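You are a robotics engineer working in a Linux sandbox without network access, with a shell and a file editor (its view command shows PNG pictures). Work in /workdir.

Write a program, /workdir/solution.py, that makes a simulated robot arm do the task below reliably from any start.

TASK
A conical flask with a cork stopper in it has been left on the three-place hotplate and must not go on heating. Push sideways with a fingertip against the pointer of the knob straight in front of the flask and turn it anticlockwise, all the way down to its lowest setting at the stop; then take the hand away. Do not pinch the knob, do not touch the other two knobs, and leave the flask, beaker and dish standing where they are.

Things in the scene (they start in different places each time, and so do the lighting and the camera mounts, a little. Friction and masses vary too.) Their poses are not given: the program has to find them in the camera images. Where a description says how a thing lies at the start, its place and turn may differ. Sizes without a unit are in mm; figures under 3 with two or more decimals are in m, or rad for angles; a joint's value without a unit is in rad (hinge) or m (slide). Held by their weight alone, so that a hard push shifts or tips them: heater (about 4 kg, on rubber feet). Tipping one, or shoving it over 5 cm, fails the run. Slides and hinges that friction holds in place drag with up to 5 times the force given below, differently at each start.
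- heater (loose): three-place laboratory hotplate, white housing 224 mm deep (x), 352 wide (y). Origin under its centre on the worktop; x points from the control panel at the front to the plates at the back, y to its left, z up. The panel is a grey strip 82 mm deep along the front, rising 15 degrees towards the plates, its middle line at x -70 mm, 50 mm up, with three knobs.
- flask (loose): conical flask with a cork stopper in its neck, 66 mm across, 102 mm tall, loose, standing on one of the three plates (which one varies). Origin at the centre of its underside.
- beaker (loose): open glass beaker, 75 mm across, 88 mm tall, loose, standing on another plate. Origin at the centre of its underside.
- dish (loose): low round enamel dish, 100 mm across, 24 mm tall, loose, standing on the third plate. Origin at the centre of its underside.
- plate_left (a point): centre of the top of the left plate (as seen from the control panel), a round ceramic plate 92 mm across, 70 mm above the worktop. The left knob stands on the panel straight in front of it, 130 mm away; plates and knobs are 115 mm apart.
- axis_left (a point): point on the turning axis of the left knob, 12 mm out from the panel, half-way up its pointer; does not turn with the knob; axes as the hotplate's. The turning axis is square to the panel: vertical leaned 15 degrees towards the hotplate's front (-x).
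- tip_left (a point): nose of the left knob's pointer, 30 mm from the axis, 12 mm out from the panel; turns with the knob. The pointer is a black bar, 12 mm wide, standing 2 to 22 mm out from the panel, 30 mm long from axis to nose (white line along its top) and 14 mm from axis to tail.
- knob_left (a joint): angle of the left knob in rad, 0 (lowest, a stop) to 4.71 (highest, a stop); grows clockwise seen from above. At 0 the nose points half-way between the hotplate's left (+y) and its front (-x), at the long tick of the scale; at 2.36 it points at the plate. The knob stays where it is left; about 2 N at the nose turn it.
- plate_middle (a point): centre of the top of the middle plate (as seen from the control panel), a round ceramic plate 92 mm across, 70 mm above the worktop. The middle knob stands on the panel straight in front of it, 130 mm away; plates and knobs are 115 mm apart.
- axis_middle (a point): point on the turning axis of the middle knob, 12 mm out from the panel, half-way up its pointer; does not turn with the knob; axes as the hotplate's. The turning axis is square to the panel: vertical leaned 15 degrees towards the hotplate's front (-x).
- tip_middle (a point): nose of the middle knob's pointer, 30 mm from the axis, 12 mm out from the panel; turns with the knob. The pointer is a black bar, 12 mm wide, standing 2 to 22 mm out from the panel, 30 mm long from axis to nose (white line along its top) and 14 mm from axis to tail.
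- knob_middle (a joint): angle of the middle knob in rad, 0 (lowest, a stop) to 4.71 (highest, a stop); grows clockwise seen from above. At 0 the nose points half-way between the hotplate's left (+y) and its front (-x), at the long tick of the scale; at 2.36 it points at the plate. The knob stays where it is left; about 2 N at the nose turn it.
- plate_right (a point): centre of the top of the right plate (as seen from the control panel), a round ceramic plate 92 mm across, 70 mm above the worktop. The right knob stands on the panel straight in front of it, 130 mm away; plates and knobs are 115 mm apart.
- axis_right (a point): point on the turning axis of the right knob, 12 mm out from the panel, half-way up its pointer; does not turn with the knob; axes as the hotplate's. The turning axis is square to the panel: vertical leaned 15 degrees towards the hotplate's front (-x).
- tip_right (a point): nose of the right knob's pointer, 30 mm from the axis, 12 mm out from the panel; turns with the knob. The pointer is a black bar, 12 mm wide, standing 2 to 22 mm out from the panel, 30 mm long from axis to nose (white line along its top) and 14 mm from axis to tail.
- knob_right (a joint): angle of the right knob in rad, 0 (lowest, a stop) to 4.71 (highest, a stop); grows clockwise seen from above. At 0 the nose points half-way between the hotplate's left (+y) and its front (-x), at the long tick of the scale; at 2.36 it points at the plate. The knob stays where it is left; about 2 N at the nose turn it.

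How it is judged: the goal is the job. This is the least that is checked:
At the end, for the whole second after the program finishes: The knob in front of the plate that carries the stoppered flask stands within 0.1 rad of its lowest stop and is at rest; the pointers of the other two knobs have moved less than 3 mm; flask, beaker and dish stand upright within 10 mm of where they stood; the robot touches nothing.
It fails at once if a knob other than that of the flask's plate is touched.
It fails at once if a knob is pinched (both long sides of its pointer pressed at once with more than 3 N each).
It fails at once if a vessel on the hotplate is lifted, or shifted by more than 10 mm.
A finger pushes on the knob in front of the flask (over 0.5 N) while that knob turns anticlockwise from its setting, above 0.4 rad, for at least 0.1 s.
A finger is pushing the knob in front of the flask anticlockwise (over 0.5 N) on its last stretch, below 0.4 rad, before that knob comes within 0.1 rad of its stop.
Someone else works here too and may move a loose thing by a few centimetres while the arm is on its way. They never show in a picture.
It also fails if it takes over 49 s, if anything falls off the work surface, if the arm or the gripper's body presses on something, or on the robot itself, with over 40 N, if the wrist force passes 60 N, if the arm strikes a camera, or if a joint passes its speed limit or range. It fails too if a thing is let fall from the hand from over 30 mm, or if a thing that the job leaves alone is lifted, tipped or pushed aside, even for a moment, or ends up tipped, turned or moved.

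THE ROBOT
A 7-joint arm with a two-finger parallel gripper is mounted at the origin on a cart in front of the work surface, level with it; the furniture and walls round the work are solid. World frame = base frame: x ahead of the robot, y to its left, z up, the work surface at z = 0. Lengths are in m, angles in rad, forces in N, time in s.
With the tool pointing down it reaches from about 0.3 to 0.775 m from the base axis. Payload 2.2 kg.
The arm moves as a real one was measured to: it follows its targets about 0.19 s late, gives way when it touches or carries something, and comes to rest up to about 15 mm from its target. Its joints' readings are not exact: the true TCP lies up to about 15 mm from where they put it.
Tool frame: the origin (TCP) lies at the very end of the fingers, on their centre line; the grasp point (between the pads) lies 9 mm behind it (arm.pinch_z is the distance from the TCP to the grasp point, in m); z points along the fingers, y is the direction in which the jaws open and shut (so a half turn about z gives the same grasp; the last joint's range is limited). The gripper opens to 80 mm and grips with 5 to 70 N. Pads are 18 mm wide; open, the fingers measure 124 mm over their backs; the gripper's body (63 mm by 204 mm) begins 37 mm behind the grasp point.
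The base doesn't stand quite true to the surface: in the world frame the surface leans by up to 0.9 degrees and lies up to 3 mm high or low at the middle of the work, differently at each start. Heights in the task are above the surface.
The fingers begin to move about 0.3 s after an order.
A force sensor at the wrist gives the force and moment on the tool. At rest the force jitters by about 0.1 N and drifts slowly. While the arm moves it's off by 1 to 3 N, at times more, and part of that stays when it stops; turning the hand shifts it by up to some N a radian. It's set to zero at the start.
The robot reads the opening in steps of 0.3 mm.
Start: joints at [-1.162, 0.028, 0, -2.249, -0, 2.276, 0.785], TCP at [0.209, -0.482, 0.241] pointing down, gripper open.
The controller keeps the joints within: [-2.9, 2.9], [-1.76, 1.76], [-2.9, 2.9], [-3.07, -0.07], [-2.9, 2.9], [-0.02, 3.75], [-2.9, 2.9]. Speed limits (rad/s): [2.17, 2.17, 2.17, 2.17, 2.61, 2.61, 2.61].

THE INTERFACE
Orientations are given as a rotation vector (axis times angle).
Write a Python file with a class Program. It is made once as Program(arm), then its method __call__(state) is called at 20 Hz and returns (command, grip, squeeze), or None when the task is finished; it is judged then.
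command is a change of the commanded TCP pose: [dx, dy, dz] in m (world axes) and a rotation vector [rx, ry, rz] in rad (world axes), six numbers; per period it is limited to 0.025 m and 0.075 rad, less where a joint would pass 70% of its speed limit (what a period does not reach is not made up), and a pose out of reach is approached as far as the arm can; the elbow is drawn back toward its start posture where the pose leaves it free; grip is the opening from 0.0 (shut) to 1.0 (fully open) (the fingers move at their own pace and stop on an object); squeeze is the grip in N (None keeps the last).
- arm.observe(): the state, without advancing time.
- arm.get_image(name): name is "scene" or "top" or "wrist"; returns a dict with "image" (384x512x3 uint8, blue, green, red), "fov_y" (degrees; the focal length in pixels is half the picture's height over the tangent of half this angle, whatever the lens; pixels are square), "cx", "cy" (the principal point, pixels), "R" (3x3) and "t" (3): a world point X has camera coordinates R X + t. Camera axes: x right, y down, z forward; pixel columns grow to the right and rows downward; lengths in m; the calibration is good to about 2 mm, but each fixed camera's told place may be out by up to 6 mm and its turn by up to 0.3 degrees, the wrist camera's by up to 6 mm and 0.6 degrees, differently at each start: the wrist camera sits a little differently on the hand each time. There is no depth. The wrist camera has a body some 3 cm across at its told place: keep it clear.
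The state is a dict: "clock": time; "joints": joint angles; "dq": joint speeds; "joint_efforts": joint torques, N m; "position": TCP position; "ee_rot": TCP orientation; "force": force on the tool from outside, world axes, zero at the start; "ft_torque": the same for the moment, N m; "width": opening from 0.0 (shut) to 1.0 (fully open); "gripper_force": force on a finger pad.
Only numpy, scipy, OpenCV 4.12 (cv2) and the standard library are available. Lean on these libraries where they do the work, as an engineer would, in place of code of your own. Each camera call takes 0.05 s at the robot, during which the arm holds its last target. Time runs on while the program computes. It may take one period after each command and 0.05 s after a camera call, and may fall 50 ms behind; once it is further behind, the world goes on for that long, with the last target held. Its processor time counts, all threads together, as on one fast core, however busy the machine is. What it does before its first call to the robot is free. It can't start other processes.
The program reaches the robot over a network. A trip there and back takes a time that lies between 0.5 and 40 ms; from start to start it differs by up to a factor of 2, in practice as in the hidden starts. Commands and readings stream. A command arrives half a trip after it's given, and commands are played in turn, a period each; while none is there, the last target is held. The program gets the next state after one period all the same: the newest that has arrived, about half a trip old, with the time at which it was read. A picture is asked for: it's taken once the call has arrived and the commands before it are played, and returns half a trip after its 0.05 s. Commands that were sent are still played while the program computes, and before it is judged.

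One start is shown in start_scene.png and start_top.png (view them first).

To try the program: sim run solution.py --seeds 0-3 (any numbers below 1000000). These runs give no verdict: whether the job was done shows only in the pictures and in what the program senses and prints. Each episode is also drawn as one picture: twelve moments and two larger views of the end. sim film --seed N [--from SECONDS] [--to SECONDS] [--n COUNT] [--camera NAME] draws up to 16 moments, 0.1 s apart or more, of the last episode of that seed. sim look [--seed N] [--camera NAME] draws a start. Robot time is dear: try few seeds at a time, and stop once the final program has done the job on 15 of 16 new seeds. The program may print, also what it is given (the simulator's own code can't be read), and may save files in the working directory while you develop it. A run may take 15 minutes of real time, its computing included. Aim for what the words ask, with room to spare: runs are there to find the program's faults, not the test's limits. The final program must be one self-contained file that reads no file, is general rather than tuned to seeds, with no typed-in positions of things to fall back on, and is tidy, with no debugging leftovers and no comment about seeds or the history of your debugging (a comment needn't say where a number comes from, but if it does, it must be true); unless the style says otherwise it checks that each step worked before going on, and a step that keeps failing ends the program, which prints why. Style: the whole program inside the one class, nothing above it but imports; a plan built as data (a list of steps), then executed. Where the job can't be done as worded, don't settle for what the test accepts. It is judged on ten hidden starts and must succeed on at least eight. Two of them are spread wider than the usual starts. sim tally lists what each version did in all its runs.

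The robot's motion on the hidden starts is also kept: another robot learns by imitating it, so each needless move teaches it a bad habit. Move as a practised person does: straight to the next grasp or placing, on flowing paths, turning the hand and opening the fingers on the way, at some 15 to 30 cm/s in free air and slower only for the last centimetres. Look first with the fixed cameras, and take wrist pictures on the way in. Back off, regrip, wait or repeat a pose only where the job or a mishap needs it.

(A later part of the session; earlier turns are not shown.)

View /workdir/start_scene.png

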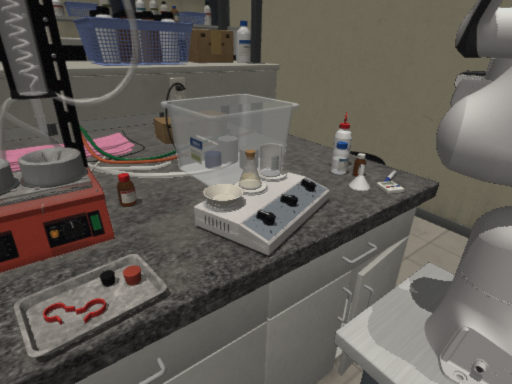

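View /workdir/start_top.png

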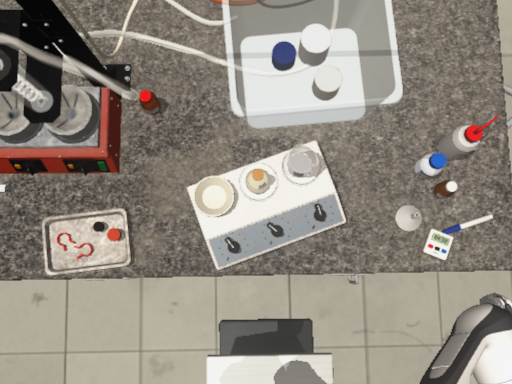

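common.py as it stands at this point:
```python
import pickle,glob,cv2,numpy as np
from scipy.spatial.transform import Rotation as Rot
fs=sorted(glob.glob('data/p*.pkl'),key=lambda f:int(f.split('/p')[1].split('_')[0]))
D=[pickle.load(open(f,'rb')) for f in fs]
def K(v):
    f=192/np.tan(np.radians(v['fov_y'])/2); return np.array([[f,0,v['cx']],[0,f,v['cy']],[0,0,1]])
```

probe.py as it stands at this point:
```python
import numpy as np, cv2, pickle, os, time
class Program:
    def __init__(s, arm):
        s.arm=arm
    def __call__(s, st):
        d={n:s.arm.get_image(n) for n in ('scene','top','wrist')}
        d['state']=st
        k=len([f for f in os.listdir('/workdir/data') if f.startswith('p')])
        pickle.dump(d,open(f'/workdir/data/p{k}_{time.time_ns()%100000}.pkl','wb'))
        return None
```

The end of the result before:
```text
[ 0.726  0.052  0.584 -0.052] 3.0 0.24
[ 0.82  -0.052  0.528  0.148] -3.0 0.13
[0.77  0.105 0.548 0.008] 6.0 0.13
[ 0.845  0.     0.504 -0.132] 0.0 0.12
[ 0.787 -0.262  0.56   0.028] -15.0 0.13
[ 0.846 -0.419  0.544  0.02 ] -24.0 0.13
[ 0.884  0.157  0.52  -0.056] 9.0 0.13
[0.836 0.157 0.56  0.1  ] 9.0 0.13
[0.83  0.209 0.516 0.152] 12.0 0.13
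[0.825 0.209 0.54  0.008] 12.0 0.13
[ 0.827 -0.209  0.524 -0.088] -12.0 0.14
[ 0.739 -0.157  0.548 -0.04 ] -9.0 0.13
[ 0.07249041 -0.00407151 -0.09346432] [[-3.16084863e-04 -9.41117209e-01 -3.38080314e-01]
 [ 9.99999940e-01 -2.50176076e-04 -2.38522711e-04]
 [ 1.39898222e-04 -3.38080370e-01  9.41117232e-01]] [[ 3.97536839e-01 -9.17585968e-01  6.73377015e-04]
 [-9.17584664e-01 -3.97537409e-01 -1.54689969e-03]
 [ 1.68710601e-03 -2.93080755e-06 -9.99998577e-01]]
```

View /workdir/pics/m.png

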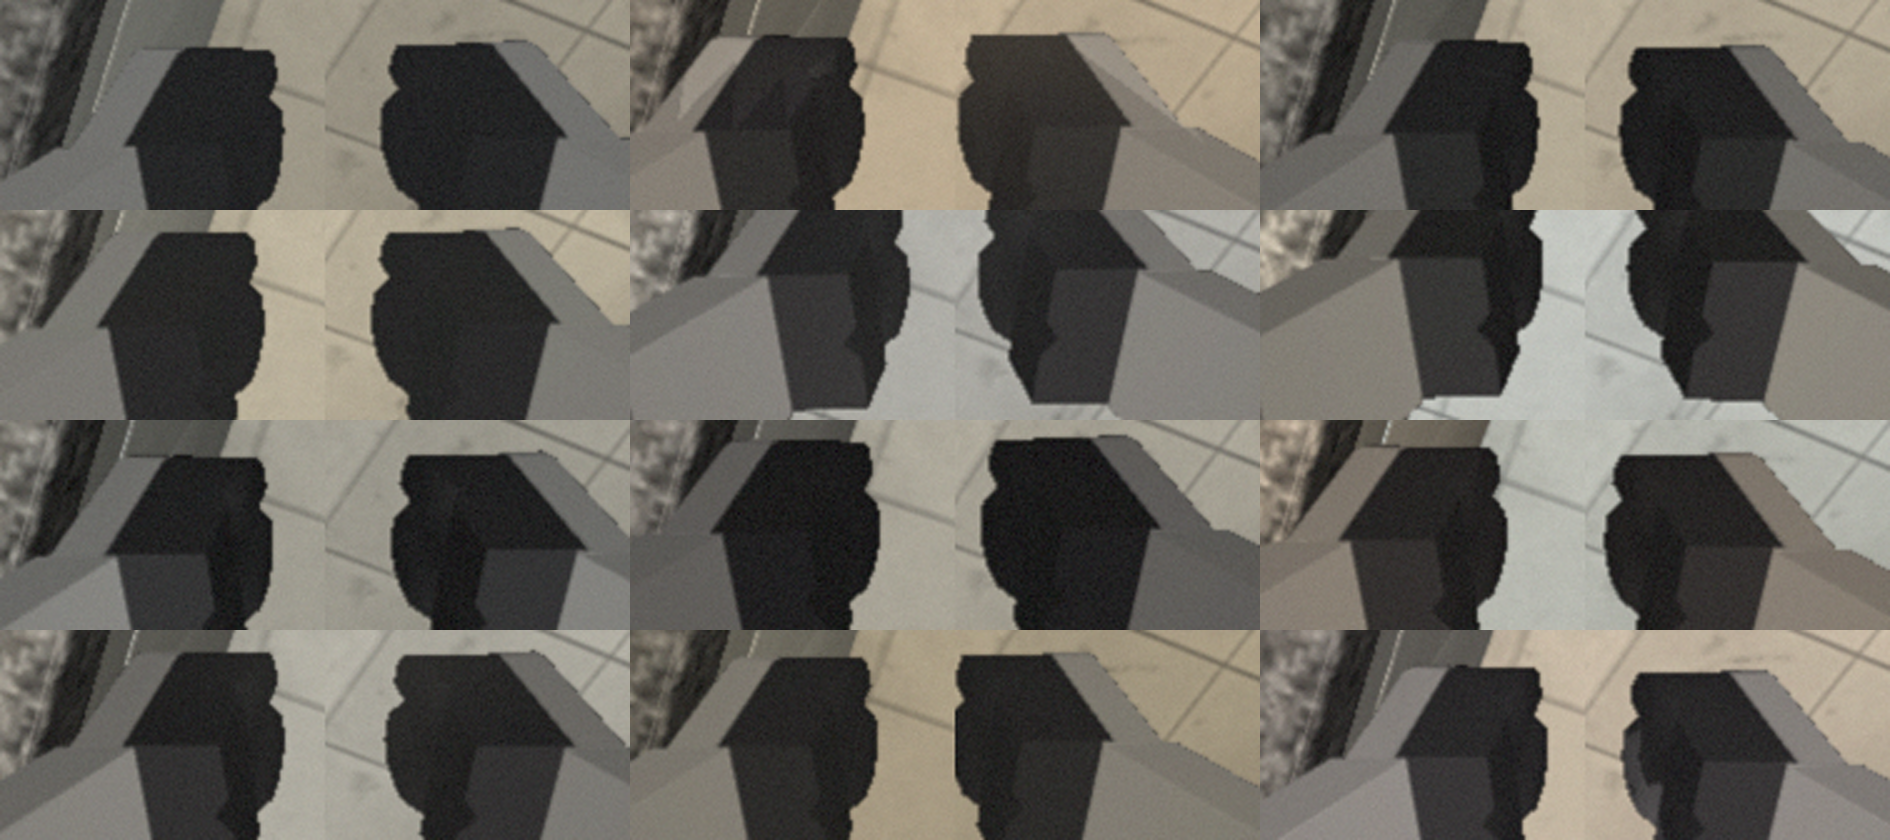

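```bash
cd /workdir; cat > t2.py <<'E'
from common import *
T=[]
for d in D:
    st=d['state'];Rt=Rot.from_rotvec(st['ee_rot']).as_matrix();v=d['wrist']
    print(np.round(1000*Rt.T@(-v['R'].T@v['t']-st['position']),1), np.degrees(Rot.from_matrix(Rt.T@v['R'].T).as_euler('xyz')).round(2),v['fov_y'],v['cx'],v['cy'],st['width'])
    im=cv2.resize(v['image'],None,fx=2,fy=2,interpolation=cv2.INTER_CUBIC)
    for y in (-.04,.04):
        for x in (-.009,.009):
            for z in (0,-.018):
                p=K(v)@(v['R']@(st['position']+Rt@[x,y,z])+v['t']); p=p[:2]/p[2]
                cv2.circle(im,tuple(int(a) for a in p*2+.5),2,(0,0,255) if z==0 else (0,255,0),-1)
    T.append(np.hstack([im[540:,100:360],im[540:,740:1000]]))
cv2.imwrite('pics/m.png',np.vstack([np.hstack(T[i:i+3]) for i in range(0,12,3)]))
E
python3 t2.py
```

View /workdir/pics/m.png

```text
[ 72.5  -4.1 -93.5] [-1.976e+01 -1.000e-02  9.002e+01] 54.15171141763513 253.7575630885724 196.26521409159207 0.9994285714285716
[ 72.5  -4.1 -93.5] [-1.976e+01 -1.000e-02  9.002e+01] 54.15171141763513 253.7575630885724 196.26521409159207 0.9994285714285716
[ 72.5  -4.  -93.5] [-1.976e+01 -1.000e-02  9.002e+01] 54.15171141763513 253.7575630885724 196.26521409159207 0.9994285714285716
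[ 72.5  -4.1 -93.5] [-1.976e+01 -1.000e-02  9.002e+01] 54.15171141763513 253.7575630885724 196.26521409159207 0.9994285714285716
[ 72.5  -4.1 -93.5] [-1.976e+01 -1.000e-02  9.002e+01] 54.15171141763513 253.7575630885724 196.26521409159207 0.9994285714285716
[ 72.5  -4.1 -93.5] [-1.976e+01 -1.000e-02  9.002e+01] 54.15171141763513 253.7575630885724 196.26521409159207 0.9994285714285716
[ 72.5  -4.1 -93.5] [-1.976e+01 -1.000e-02  9.002e+01] 54.15171141763513 253.7575630885724 196.26521409159207 0.9994285714285716
[ 72.5  -4.1 -93.5] [-1.976e+01 -1.000e-02  9.002e+01] 54.15171141763513 253.7575630885724 196.26521409159207 0.9994285714285716
[ 72.5  -4.1 -93.5] [-1.976e+01 -1.000e-02  9.002e+01] 54.15171141763513 253.7575630885724 196.26521409159207 0.9994285714285716
[ 72.5  -4.1 -93.5] [-1.976e+01 -1.000e-02  9.002e+01] 54.15171141763513 253.7575630885724 196.26521409159207 0.9994285714285716
[ 72.5  -4.1 -93.5] [-1.976e+01 -1.000e-02  9.002e+01] 54.15171141763513 253.7575630885724 196.26521409159207 0.9994285714285716
[ 72.5  -4.  -93.5] [-1.976e+01 -1.000e-02  9.002e+01] 54.15171141763513 253.7575630885724 196.26521409159207 0.9994285714285716
```

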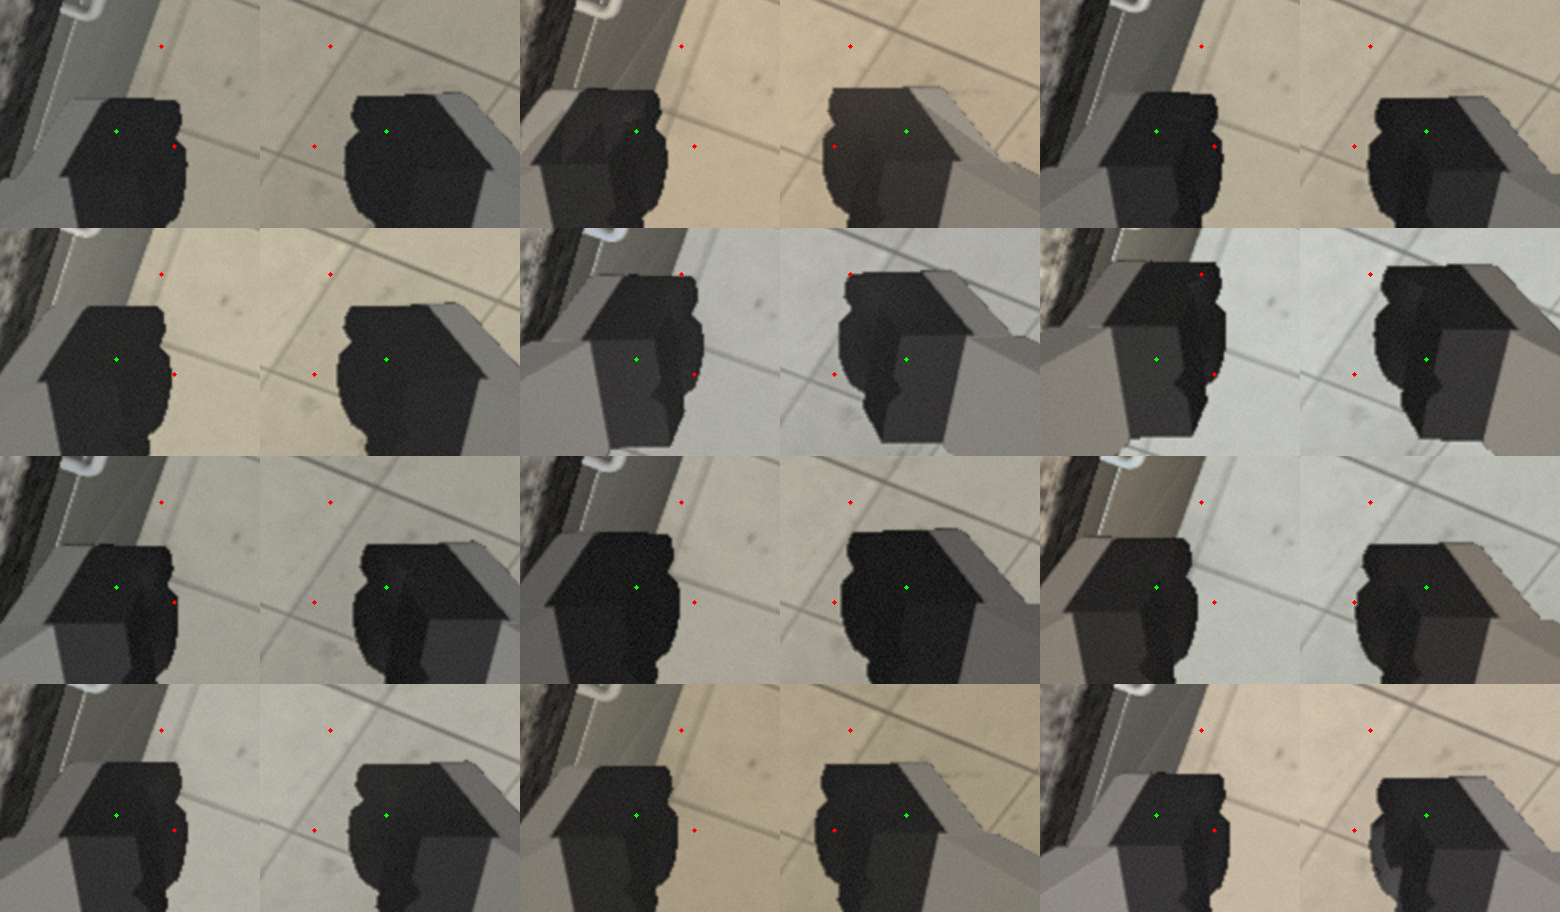

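```bash
cd /workdir; cat > explore.py <<'E'
import numpy as np, cv2, pickle, os, time
from scipy.spatial.transform import Rotation as Rot
def K(v):
    f=192/np.tan(np.radians(v['fov_y'])/2); return np.array([[f,0,v['cx']],[0,f,v['cy']],[0,0,1]])
E
sed -n '/^def coarse/,/return max/p' t1.py >> explore.py
cat >> explore.py <<'E'
class Program:
    def __init__(s, arm):
        s.arm=arm; s.g=None; s.log=[]; s.ims=[]; s.grip=1.
    def __call__(s, st):
        s.st=st
        if s.g is None: s.g=s.run()
        c=next(s.g,None)
        s.log.append((st,s.p.copy(),s.r.as_rotvec()))
        if c is None:
            pickle.dump((s.log,s.ims),open('/workdir/data/e%d.pkl'%len([f for f in os.listdir('/workdir/data') if f[0]=='e']),'wb'))
            return None
        return c,s.grip,20
    def snap(s,n='wrist'):
        v=s.arm.get_image(n); s.ims.append((n,v,s.st,s.arm.observe())); return v
    def go(s,p,r):
        c=np.r_[p-s.p,(r*s.r.inv()).as_rotvec()]; s.p=p.copy(); s.r=r; return c
    def move(s,p,r,T,every=0):
        p0,r0=s.p,s.r; n=int(T*20); dr=(r*r0.inv()).as_rotvec()
        for i in range(1,n+1):
            u=i/n; u=u*u*(3-2*u)
            if every and i%every==0: s.snap()
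            yield s.go(p0+(p-p0)*u,Rot.from_rotvec(dr*u)*r0)
    def run(s):
        s.p=s.st['position'].copy(); s.r=Rot.from_rotvec(s.st['ee_rot'])
        s.snap(); _,yaw,x,y=coarse(s.snap('top'))
        H=Rot.from_euler('z',yaw); P=H*Rot.from_euler('y',-15,degrees=True)
        o=np.array([x,y,0])+H.apply([-.07,0,.05]); r=P*Rot.from_euler('x',np.pi)
        yield from s.move(o+P.apply([0,0,.16]),r,2.6,8)
        yield from s.move(s.p,r,1.0); s.snap()
        s.grip=.5
        yield from s.move(s.p,r,1.0); s.snap()
        s.grip=0
        yield from s.move(s.p,r,1.0); s.snap()
        yield from s.move(o+P.apply([.02,-.02,.05]),r,1.2,5)
        yield from s.move(s.p,r,1.0); s.snap(); s.snap('scene')
        for a in np.linspace(-np.pi/4,2.4,50):
            yield s.go(o+P.apply([.0283*np.cos(a),.0283*np.sin(a),.05]),r)
        yield from s.move(s.p,r,1.0); s.snap()
        yield from s.move(o+P.apply([0,.057,.04]),r,.8)
        yield from s.move(s.p,r,.5); s.snap()
        f0=s.st['force']
        for i in range(120):
            if (s.st['force']-f0)@P.apply([0,0,1])>8: break
            yield s.go(s.p+P.apply([0,0,-.0007]),r)
        yield from s.move(s.p,r,.6); s.snap(); s.snap('scene')
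        yield from s.move(o+P.apply([0,.057,.1]),r,1)
E
sim run explore.py --seeds 5; cat > t3.py <<'E'
from common import *
import sys
log,ims=pickle.load(open(sys.argv[1],'rb'))
T=[v['image'] for n,v,_,_ in ims if n!='top']
while len(T)%4: T.append(T[0]*0)
cv2.imwrite('pics/m.png',np.vstack([np.hstack(T[i:i+4]) for i in range(0,len(T),4)]))
np.set_printoptions(suppress=True,linewidth=200)
for st,p,r in log[::3]:
    print(round(st['clock'],2),(1000*p).round(1),(1000*(st['position']-p)).round(1),np.degrees((Rot.from_rotvec(st['ee_rot'])*Rot.from_rotvec(r).inv()).as_rotvec()).round(1),st['force'].round(1),round(st['width'],2))
print(log[-1][0]['joints'])
E
python3 t3.py data/e0.pkl
```

View /workdir/pics/m.png

```text
seed 5: ran (20.96 s, 0.13 s of it while the program computed)
  peaks (forces smoothed over 0.04 s; joint_speed as a share of its limit): {'wrist_N': 11.15, 'joint_speed': 0.27}
seed 5 drawn, picture: /workdir/pics/film_13_5.png
1 run
0.0 [ 209.1 -481.5  241.9] [-0.3 -0.6  0. ] [ 0.  0. -0.] [0. 0. 0.] 1.0
0.43 [ 212.8 -472.9  241.3] [-3.9 -9.2  0.6] [ 0.2  0.2 -0.7] [-0.  0. -0.] 1.0
0.58 [ 220.4 -455.   240.1] [-10.6 -26.5   1.7] [ 0.6  0.5 -2. ] [-0.2 -0.6  0. ] 1.0
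0.82 [ 231.4 -429.1  238.4] [-12.3 -38.4  -0.8] [ 1.5  1.3 -2.4] [ 0.7  0.2 -0.4] 1.0
0.97 [ 245.3 -396.5  236.1] [-19.3 -58.2   0.1] [ 2.   1.9 -3.6] [-0.9 -0.6  0.6] 1.0
1.12 [ 261.5 -358.5  233.5] [-23.9 -73.8   0.3] [ 2.2  2.4 -4.3] [-1.2 -1.1  0.9] 1.0
1.35 [ 279.6 -316.2  230.6] [-18.7 -67.3   0.1] [ 2.1  2.6 -3.6] [-0.1  0.1 -0.5] 1.0
1.5 [ 298.8 -271.   227.5] [-26.8 -84.8   2. ] [ 2.4  2.8 -4.8] [-1.3 -1.6  0.3] 1.0
1.73 [ 318.8 -224.2  224.3] [-15.2 -65.2  -0.1] [ 2.2  2.6 -3.3] [0.9 0.2 0.2] 1.0
1.88 [ 339.  -176.9  221.1] [-23.  -77.3   2. ] [ 2.2  3.  -4.5] [-0.8 -0.3  0.1] 1.0
2.03 [ 358.8 -130.4  217.9] [-28.3 -88.    3.2] [ 2.4  3.1 -5.3] [ 0.5 -1.   0.8] 1.0
2.27 [377.7 -86.  214.9] [-17.1 -59.3   2. ] [ 1.6  2.6 -3.4] [ 0.8  2.3 -0.1] 1.0
2.42 [395.2 -45.1 212.1] [-24.8 -71.1   3.7] [ 1.6  2.7 -4.3] [-1.3 -2.   0.1] 1.0
2.57 [410.7  -8.7 209.6] [-26.5 -72.    5.9] [ 1.1  2.4 -4.4] [ 0.9 -1.3  0.2] 1.0
2.8 [423.7  21.8 207.5] [-23.6 -45.9   5. ] [ 0.5  1.5 -3. ] [-0.2  0.7 -0.2] 1.0
2.95 [433.6  45.1 205.9] [-25.  -48.2   5.8] [ 0.4  1.3 -3.1] [ 0.  -0.8  0.1] 1.0
3.19 [440.   60.1 204.9] [-14.1 -23.7   4.7] [-0.2  0.8 -1.3] [0.2 0.1 0.5] 1.0
3.34 [442.2  65.3 204.5] [-10.5 -16.4   3.3] [-0.1  0.8 -0.8] [-0.7 -0.2 -0.2] 1.0
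3.49 [442.2  65.3 204.5] [-5.9 -9.2  2.1] [-0.3  0.7 -0.1] [-0.7 -0.5 -0.6] 1.0
3.64 [442.2  65.3 204.5] [-3.9 -4.   1. ] [-0.4  0.7  0.2] [-0.4  0.  -0.4] 1.0
3.79 [442.2  65.3 204.5] [-3.4 -3.2  0.6] [-0.4  0.8  0.3] [-0.2 -0.5 -0.3] 1.0
3.94 [442.2  65.3 204.5] [-3.2 -3.7  0.6] [-0.4  0.8  0.3] [-0.3 -0.5 -0.1] 1.0
4.09 [442.2  65.3 204.5] [-3.2 -3.8  0.7] [-0.4  0.8  0.3] [-0.5 -0.7 -0.3] 1.0
4.24 [442.2  65.3 204.5] [-3.2 -3.6  0.7] [-0.3  0.8  0.3] [-0.4 -0.4 -0.1] 1.0
4.39 [442.2  65.3 204.5] [-3.2 -3.5  0.7] [-0.3  0.7  0.3] [-0.5 -0.4  0. ] 1.0
4.62 [442.2  65.3 204.5] [-3.3 -3.4  0.6] [-0.3  0.7  0.3] [-0.3 -0.3 -0.1] 1.0
4.78 [442.2  65.3 204.5] [-3.2 -3.4  0.6] [-0.3  0.7  0.3] [-0.6 -0.5  0.1] 1.0
4.92 [442.2  65.3 204.5] [-3.2 -3.4  0.7] [-0.3  0.7  0.3] [-0.4 -0.4 -0. ] 0.91
5.08 [442.2  65.3 204.5] [-3.2 -3.4  0.7] [-0.3  0.7  0.3] [-0.4 -0.4 -0.1] 0.72
5.22 [442.2  65.3 204.5] [-3.2 -3.3  0.7] [-0.2  0.7  0.3] [-0.5 -0.4  0.1] 0.54
5.38 [442.2  65.3 204.5] [-3.2 -3.3  0.6] [-0.2  0.7  0.3] [-0.5 -0.4  0.1] 0.5
5.61 [442.2  65.3 204.5] [-3.2 -3.2  0.6] [-0.2  0.6  0.3] [-0.4 -0.5 -0.3] 0.5
5.76 [442.2  65.3 204.5] [-3.2 -3.1  0.6] [-0.2  0.6  0.3] [-0.3 -0.7 -0.2] 0.5
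5.91 [442.2  65.3 204.5] [-3.2 -3.1  0.6] [-0.2  0.6  0.3] [-0.4 -0.5  0.2] 0.5
6.06 [442.2  65.3 204.5] [-3.2 -3.1  0.6] [-0.2  0.6  0.3] [-0.2 -0.5 -0.1] 0.35
6.21 [442.2  65.3 204.5] [-3.1 -3.   0.6] [-0.1  0.6  0.3] [-0.2 -0.6 -0.1] 0.16
6.36 [442.2  65.3 204.5] [-3.1 -3.   0.6] [-0.1  0.6  0.3] [-0.4 -0.4  0.1] 0.01
6.51 [442.2  65.3 204.5] [-3.1 -3.   0.6] [-0.1  0.6  0.3] [-0.3 -0.6 -0.2] 0.01
6.74 [443.7  63.7 200.2] [-4.6 -1.2  4.9] [-0.1  0.5  0.4] [-0.3 -0.5 -0. ] 0.01
6.97 [447.8  59.4 188.8] [-8.3  1.6 14.4] [-0.3  0.6  0.3] [-0.3 -0.1 -0. ] 0.01
7.12 [453.5  53.4 172.6] [-12.9   5.9  26.1] [-0.3  0.6  0.3] [-0.7 -0.5  0.4] 0.01
7.36 [460.   46.5 154. ] [-15.    8.3  28.8] [-0.4  0.4  0.4] [-0.3 -0.  -0.2] 0.01
7.51 [466.5  39.5 135.5] [-17.6  11.2  35.8] [-0.5  0.5  0.5] [-0.2  0.2  0.3] 0.01
7.74 [472.2  33.5 119.3] [-15.6   7.6  29.6] [-0.6  0.5  0.4] [-0.5 -0.1 -0.7] 0.01
7.97 [476.2  29.2 107.8] [-11.4   2.6  21.2] [-0.7  0.4  0.3] [ 0.2  0.1 -0.1] 0.01
8.12 [477.7  27.6 103.5] [-9.2 -1.  14.2] [-0.5  0.7  0.2] [-0.1 -0.3 -0.6] 0.01
8.28 [477.7  27.6 103.5] [-6.  -3.5  6.3] [-0.5  0.7  0.1] [-0.2 -0.  -0.5] 0.01
8.43 [477.7  27.6 103.5] [-4.1 -3.9  1.7] [-0.4  0.9  0.1] [ 0.1 -0.4 -0.9] 0.01
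8.57 [477.7  27.6 103.5] [-3.2 -3.5  0.9] [-0.5  0.9  0.3] [ 0.1 -0.1 -0.2] 0.01
8.72 [477.7  27.6 103.5] [-2.9 -3.2  1.1] [-0.6  0.8  0.3] [-0.1 -0.2 -0.3] 0.01
8.88 [477.7  27.6 103.5] [-2.7 -3.3  1.1] [-0.7  0.7  0.4] [-0.3 -0.1  0.1] 0.01
9.03 [477.7  27.6 103.5] [-2.6 -3.4  1.1] [-0.8  0.7  0.4] [-0.3 -0.2  0.1] 0.01
9.18 [477.7  27.6 103.5] [-2.4 -3.5  1.1] [-0.9  0.6  0.5] [-0.2  0.  -0.1] 0.01
9.49 [482.6  30.1 104.4] [-7.1 -5.9  0.3] [-1.   0.6  0.5] [-0.3 -0.2  0.4] 0.01
9.64 [486.8  33.5 105.1] [-10.5  -8.7   0.1] [-0.9  0.5  0.3] [-0.4 -0.5  0.1] 0.01
9.79 [490.4  37.7 105.5] [-10.5  -9.7   1.4] [-0.6  0.2  0.1] [-0.  -0.6 -0.1] 0.01
9.94 [493.1  42.5 105.6] [-8.9 -9.9  2.4] [-0.4 -0.1 -0. ] [-0.5 -0.3 -0.4] 0.01
10.09 [494.9  47.7 105.5] [ -7.  -10.2   2.8] [-0.1 -0.3  0. ] [-0.3 -0.2  0. ] 0.01
10.24 [495.7  53.1 105.1] [ -4.9 -10.6   2.9] [-0.  -0.4  0.2] [-0.5 -0.5 -0.3] 0.01
10.39 [495.4  58.6 104.4] [ -2.7 -10.9   3.2] [ 0.1 -0.5  0.5] [-0.3 -0.4  0. ] 0.01
10.54 [494.1  63.9 103.5] [ -0.6 -10.9   3.4] [ 0.1 -0.5  0.9] [-0.2 -0.1 -0.1] 0.01
10.69 [491.8  68.8 102.4] [  1.5 -10.7   3.6] [ 0.1 -0.4  1.2] [-0.4 -0.2 -0.2] 0.01
10.84 [488.7  73.1 101.2] [ 3.5 -9.7  3.9] [ 0.1 -0.4  1.2] [-0.4 -0.2 -0. ] 0.01
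10.99 [484.7  76.7  99.8] [ 6.3 -8.2  4.2] [ 0.1 -0.4  1.1] [-0.3 -0.4  0. ] 0.01
11.14 [480.1  79.4  98.4] [ 9.7 -6.4  4.4] [ 0.2 -0.3  1. ] [ 0.   0.  -0.2] 0.01
11.29 [475.1  81.2  97. ] [12.3 -4.5  4.2] [ 0.2 -0.2  0.8] [-0.5  0.1 -0.1] 0.01
11.44 [469.8  81.9  95.6] [13.4 -2.7  3.1] [0.1 0.1 0.5] [-0.2 -0.1 -0.1] 0.01
11.59 [464.5  81.5  94.3] [13.8 -1.3  1.5] [-0.2  0.4  0.4] [0.  0.2 0.1] 0.01
11.74 [459.3  80.1  93.2] [14.  -0.1 -0.4] [-0.5  0.8  0.3] [-0.4 -0.4 -0.5] 0.01
11.89 [457.6  79.4  92.9] [11.  -0.3 -2.8] [-0.7  0.9  0.3] [-0.3 -0.5  0.1] 0.01
12.04 [457.6  79.4  92.9] [ 6.8 -1.9 -5.1] [-0.7  1.   0.2] [-0.5 -0.1 -0.4] 0.01
12.19 [457.6  79.4  92.9] [ 5.3 -2.7 -5.5] [-0.7  1.   0.2] [-0.1 -0.2 -0.2] 0.01
12.34 [457.6  79.4  92.9] [ 5.3 -2.6 -5. ] [-0.7  0.9  0.2] [-0.2 -0.3 -0.2] 0.01
12.49 [457.6  79.4  92.9] [ 5.4 -2.6 -4.7] [-0.8  0.9  0.3] [-0.3 -0.3 -0. ] 0.01
12.64 [457.6  79.4  92.9] [ 5.4 -2.6 -4.7] [-0.8  0.9  0.3] [-0.3 -0.3 -0.3] 0.01
12.79 [457.6  79.4  92.9] [ 5.4 -2.7 -4.7] [-0.8  0.9  0.3] [-0.5 -0.3 -0.3] 0.01
13.03 [460.9  81.7  92.5] [ 2.  -5.1 -4.2] [-0.9  0.8  0.3] [-0.4 -0.1 -0.2] 0.01
13.18 [469.   87.4  91.5] [ -6.1 -10.4  -3.3] [-0.9  0.8  0.4] [-0.4 -0.6 -0.4] 0.01
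13.32 [479.1  94.4  90.4] [-15.6 -15.5  -1.5] [-0.9  0.7  0.6] [-0.4 -0.4 -0.8] 0.01
13.47 [488.1 100.8  89.3] [-19.  -17.1   3. ] [-0.5  0.1  0.3] [-0.6 -0.4  0.5] 0.01
13.62 [493.4 104.5  88.7] [-15.3 -12.9   6.1] [ 0.1 -0.5  0. ] [-0.4 -0.3 -0.1] 0.01
13.78 [493.8 104.8  88.6] [-7.3 -6.2  5.3] [ 0.4 -0.8 -0. ] [-0.1 -0.1  0.1] 0.01
13.93 [493.8 104.8  88.6] [-2.4 -2.8  3.1] [ 0.5 -0.8 -0. ] [-0.1  0.1  0.1] 0.01
14.07 [493.8 104.8  88.6] [-1.2 -1.8  1.4] [ 0.5 -0.7 -0. ] [-0.3 -0.5  0. ] 0.01
14.22 [493.9 104.7  88. ] [-1.4 -1.1  1.8] [ 0.6 -0.7 -0. ] [-0.4 -0.2  0.2] 0.01
14.46 [494.4 104.5  85.9] [-1.9 -0.2  4. ] [ 0.6 -0.7 -0. ] [-0.4 -0.2 -0.1] 0.01
14.61 [494.9 104.2  83.9] [-2.5 -0.4  5.4] [ 0.5 -0.6 -0.1] [-0.4 -0.1 -0.1] 0.01
14.76 [495.4 104.   81.9] [-3.2 -0.9  5.9] [ 0.4 -0.5 -0.1] [-0.4 -0.5  0.3] 0.01
14.91 [495.9 103.8  79.8] [-3.6 -1.2  5.9] [ 0.2 -0.3 -0.2] [-0.5 -0.1  0.1] 0.01
15.06 [496.4 103.6  77.8] [-3.8 -1.5  6. ] [ 0.1 -0.1 -0.2] [-0.7 -0.1  0. ] 0.01
15.21 [496.9 103.4  75.8] [-4.  -1.7  6. ] [-0.  -0.  -0.2] [-0.8 -0.3 -0.2] 0.01
15.36 [497.4 103.1  73.8] [-4.2 -2.   6.1] [-0.2  0.1 -0.3] [-0.4 -0.3 -0.3] 0.01
15.51 [497.9 102.9  71.7] [-4.4 -2.2  6.2] [-0.3  0.3 -0.3] [-0.4 -0.3 -0.5] 0.01
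15.66 [498.4 102.7  69.7] [-4.6 -2.5  6.3] [-0.5  0.4 -0.4] [-0.3 -0.4 -0.3] 0.01
15.81 [498.9 102.5  67.7] [-4.7 -2.5  6.5] [-0.5  0.5 -0.4] [-0.4 -0.3 -0. ] 0.01
15.96 [499.4 102.2  65.6] [-4.7 -2.4  6.5] [-0.5  0.5 -0.4] [-0.7 -0.2 -0.2] 0.01
16.11 [499.9 102.   63.6] [-4.7 -2.4  6.5] [-0.5  0.5 -0.4] [-0.5 -0.1 -0.1] 0.01
16.26 [500.4 101.8  61.6] [-4.7 -2.4  6.5] [-0.5  0.5 -0.4] [-0.1 -0.4 -0.3] 0.01
16.41 [500.9 101.6  59.6] [-4.7 -2.4  6.5] [-0.4  0.6 -0.4] [-0.4 -0.5 -0. ] 0.01
16.56 [501.4 101.4  57.5] [-4.7 -2.3  6.5] [-0.4  0.6 -0.4] [ 0.1 -0.5 -0.3] 0.01
16.71 [501.9 101.1  55.5] [-4.7 -2.2  6.5] [-0.4  0.6 -0.4] [-0.1  0.   0.1] 0.01
16.86 [502.4 100.9  53.5] [-4.7 -2.2  6.5] [-0.4  0.6 -0.4] [-0.5 -0.5  0.4] 0.01
17.01 [502.9 100.7  51.4] [-4.7 -2.2  6.5] [-0.4  0.6 -0.4] [-0.3 -0.   0.6] 0.01
17.16 [503.4 100.5  49.4] [-4.7 -2.1  6.5] [-0.4  0.6 -0.4] [-0.2 -0.3  0.3] 0.01
17.31 [503.9 100.3  47.4] [-4.7 -2.1  6.5] [-0.3  0.6 -0.4] [-0.2 -0.4  0.1] 0.01
17.46 [504.4 100.   45.4] [-4.8 -2.   6.6] [-0.3  0.7 -0.4] [-0.5 -0.2 -0.2] 0.01
17.61 [504.9  99.8  43.3] [-5.1 -1.7  8.4] [-0.3  0.7 -0.3] [-5.4 -1.1  4.5] 0.01
17.76 [505.4  99.6  41.3] [-5.6 -1.5 10.4] [-0.3  0.7 -0.3] [-6.3 -1.2  6. ] 0.01
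17.91 [505.5  99.5  40.6] [-5.7 -1.4 11.1] [-0.3  0.7 -0.3] [-7.1 -1.2  7.8] 0.01
18.06 [505.5  99.5  40.6] [-5.7 -1.4 11. ] [-0.3  0.8 -0.4] [-7.4 -1.   8.3] 0.01
18.21 [505.5  99.5  40.6] [-5.7 -1.4 11.1] [-0.3  0.8 -0.4] [-7.3 -1.2  8.1] 0.01
18.36 [505.5  99.5  40.6] [-5.7 -1.4 11.1] [-0.3  0.8 -0.4] [-7.5 -1.1  8. ] 0.01
18.68 [504.8  99.8  43.6] [-4.9 -1.7  8.1] [-0.2  0.8 -0.4] [-7.4 -1.1  8.4] 0.01
18.82 [501.5 101.3  57.2] [-1.6 -3.1 -5.5] [-0.2  0.8 -0.3] [-7.  -1.1  7.1] 0.01
18.98 [496.4 103.6  77.9] [  3.6  -5.3 -25.9] [-0.3  0.8 -0.3] [-0.6 -0.3 -0.1] 0.01
19.12 [490.6 106.2 101.5] [ 11.6  -6.2 -45. ] [-0.3  0.3 -0.2] [-0.4 -0.5 -1.4] 0.01
19.27 [485.2 108.6 123.7] [ 19.9  -4.9 -51.7] [-0.3 -0.5 -0.1] [-0.1 -0.5 -0.4] 0.01
19.43 [481.2 110.4 140.2] [ 21.9  -2.5 -44.9] [-0.2 -0.6 -0.3] [-0.  -0.6  0.4] 0.01
19.57 [479.6 111.1 146.6] [ 18.6   0.5 -27.4] [-0.  -0.5 -0.3] [-0.   0.2  0.1] 0.01
[ 0.57673758  0.18071273 -0.35416914 -2.50509605 -0.37903986  2.87325904  1.80058313]
```

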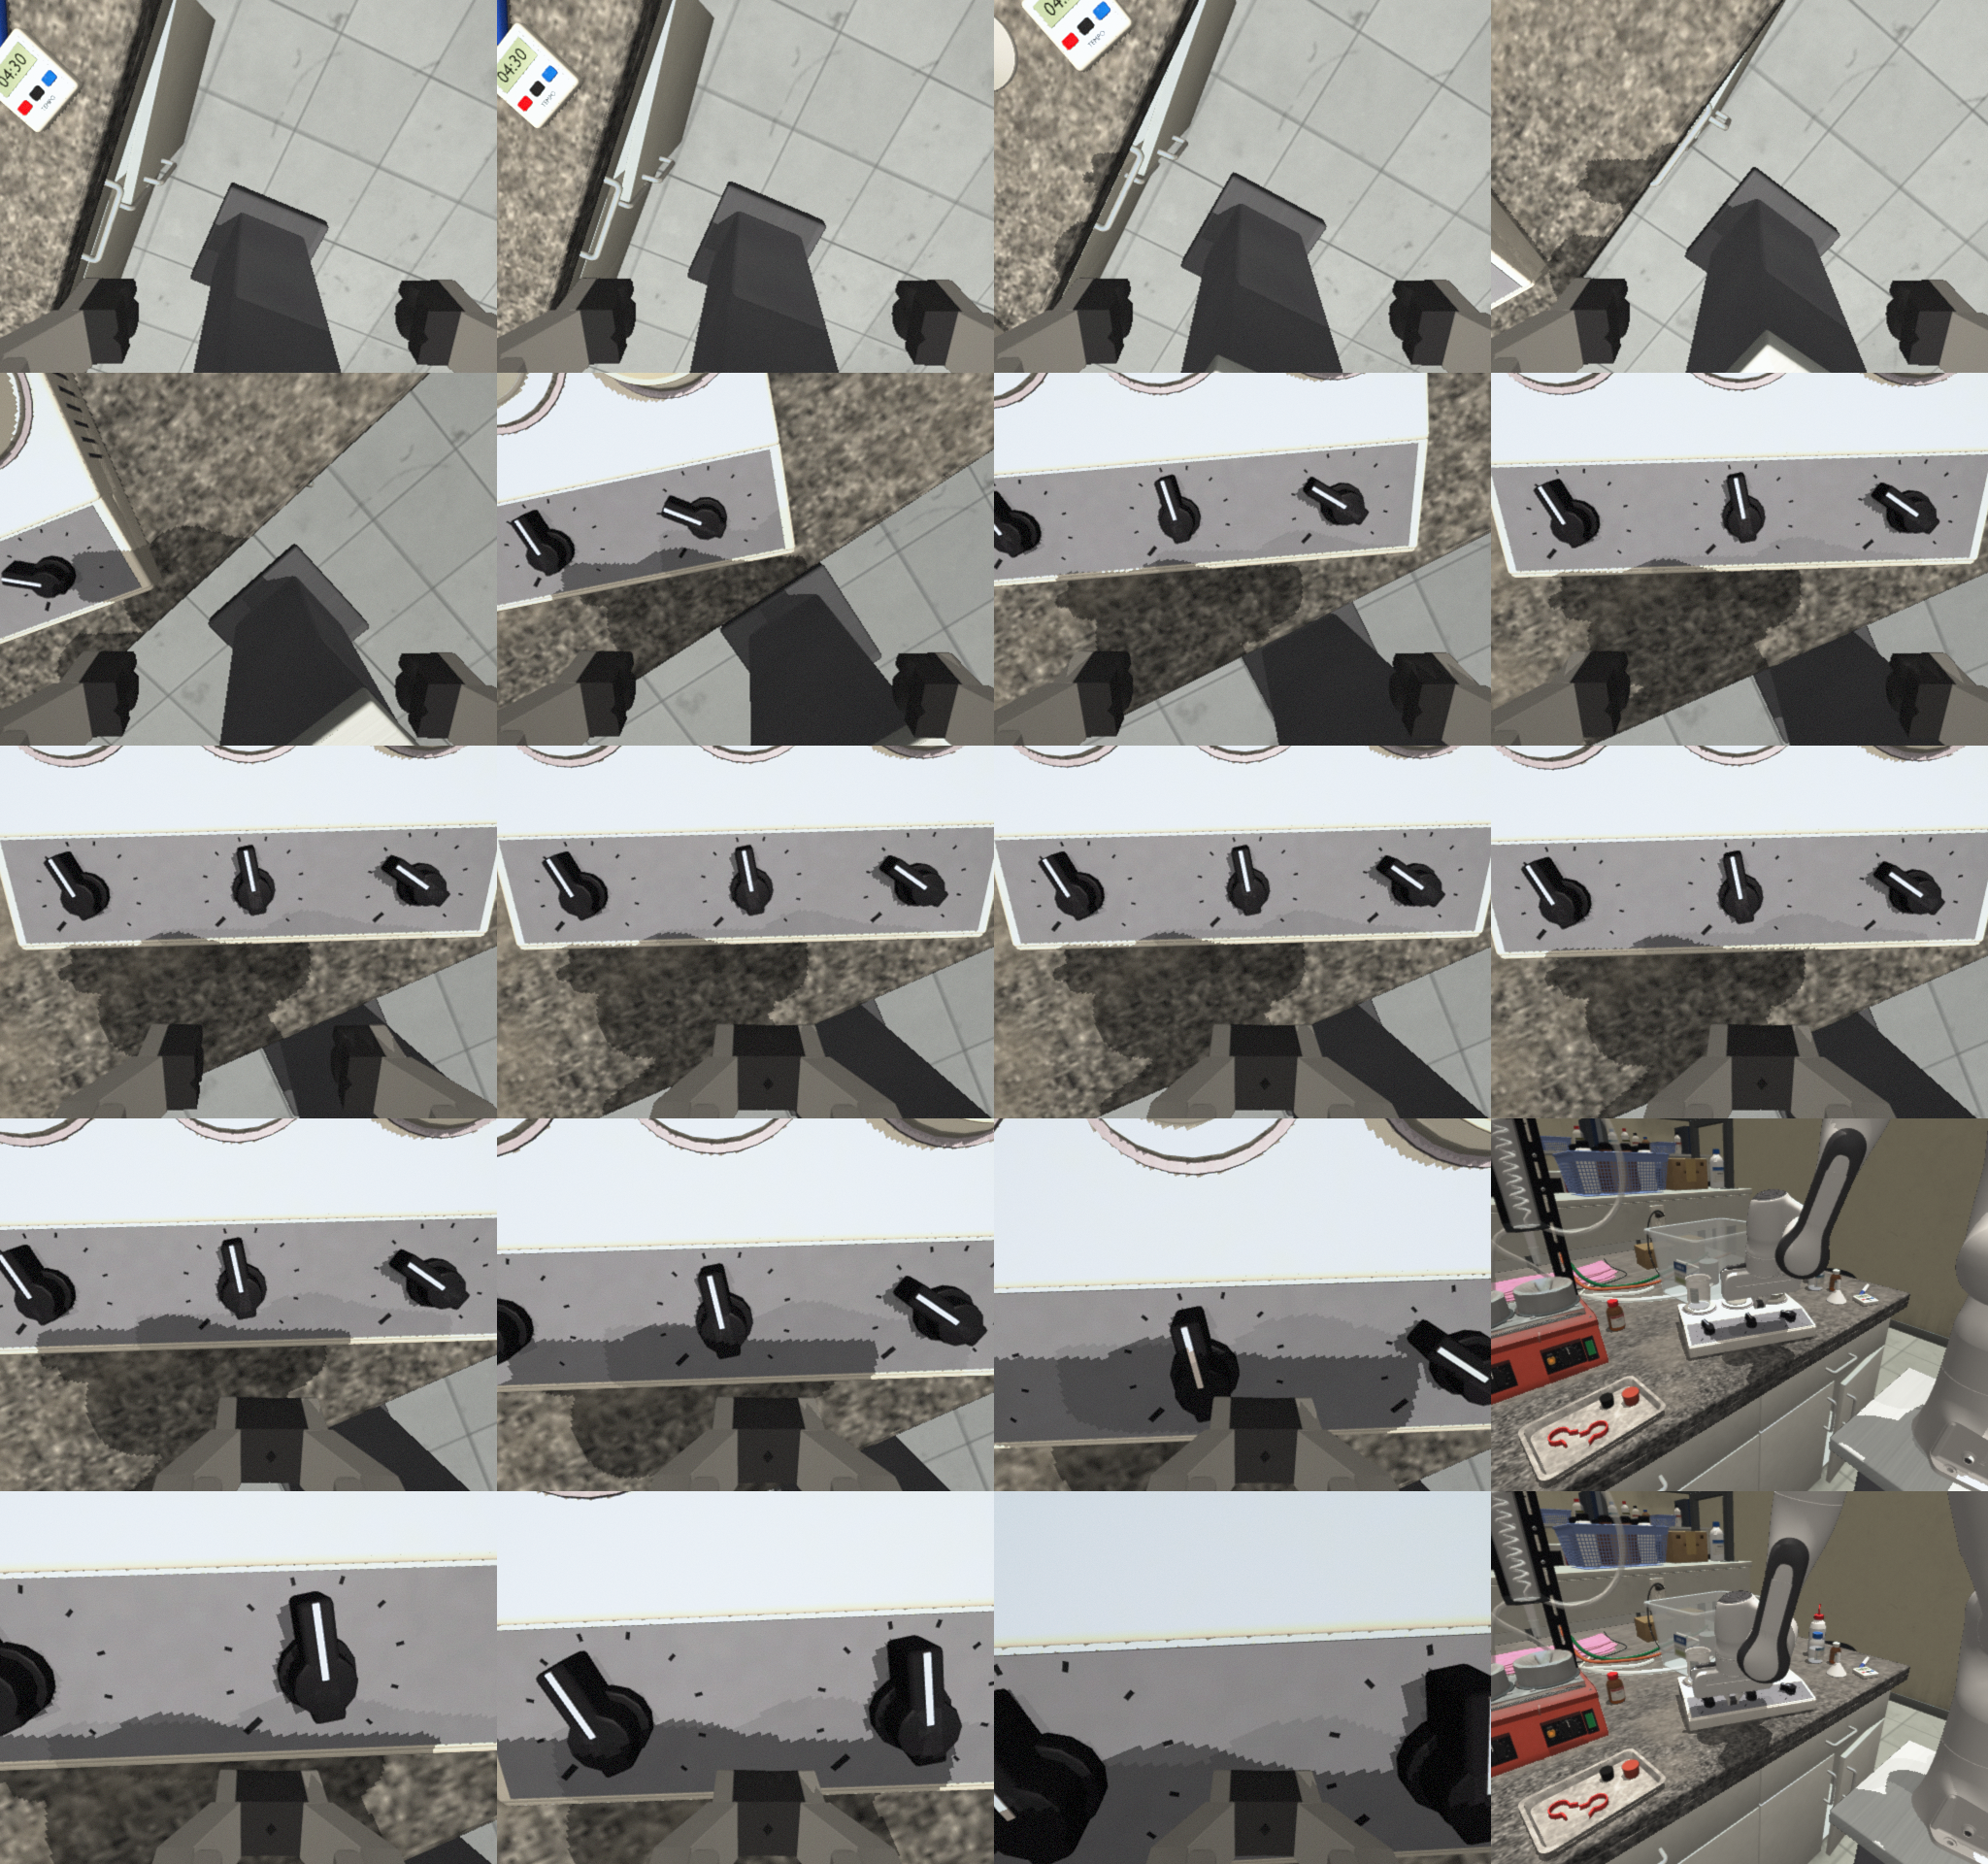

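```bash
cd /workdir; cat > t4.py <<'E'
from common import *
log,ims=pickle.load(open('data/e0.pkl','rb'))
W=[v for n,v,_,_ in ims if n=='wrist']
print([(round(o['clock'],2),round(o['width'],3)) for n,v,_,o in ims if n=='wrist'])
def z(im,y0,y1,x0,x1,k): 
    return cv2.resize((255*(im[y0:y1,x0:x1]/255.)**.6).astype(np.uint8),None,fx=k,fy=k,interpolation=cv2.INTER_CUBIC)
a=np.hstack([z(W[0]['image'],270,384,50,170,6),z(W[0]['image'],270,384,390,510,6)])
b=z(W[9]['image'],270,384,160,400,6)
c=np.hstack([z(W[-2]['image'],130,310,20,200,4),z(W[-3]['image'],80,260,240,420,4)])
cv2.imwrite('pics/m.png',np.vstack([a,b,c]))
E
python3 t4.py
```

View /workdir/pics/m.png

```text
[(0.07, 0.999), (0.72, 0.999), (1.2, 0.999), (1.68, 0.999), (2.17, 0.999), (2.65, 0.999), (3.14, 0.999), (4.47, 0.999), (5.56, 0.5), (6.64, 0.006), (6.92, 0.006), (7.26, 0.006), (7.59, 0.006), (7.92, 0.006), (9.26, 0.006), (12.93, 0.006), (14.31, 0.006), (18.54, 0.006)]
```

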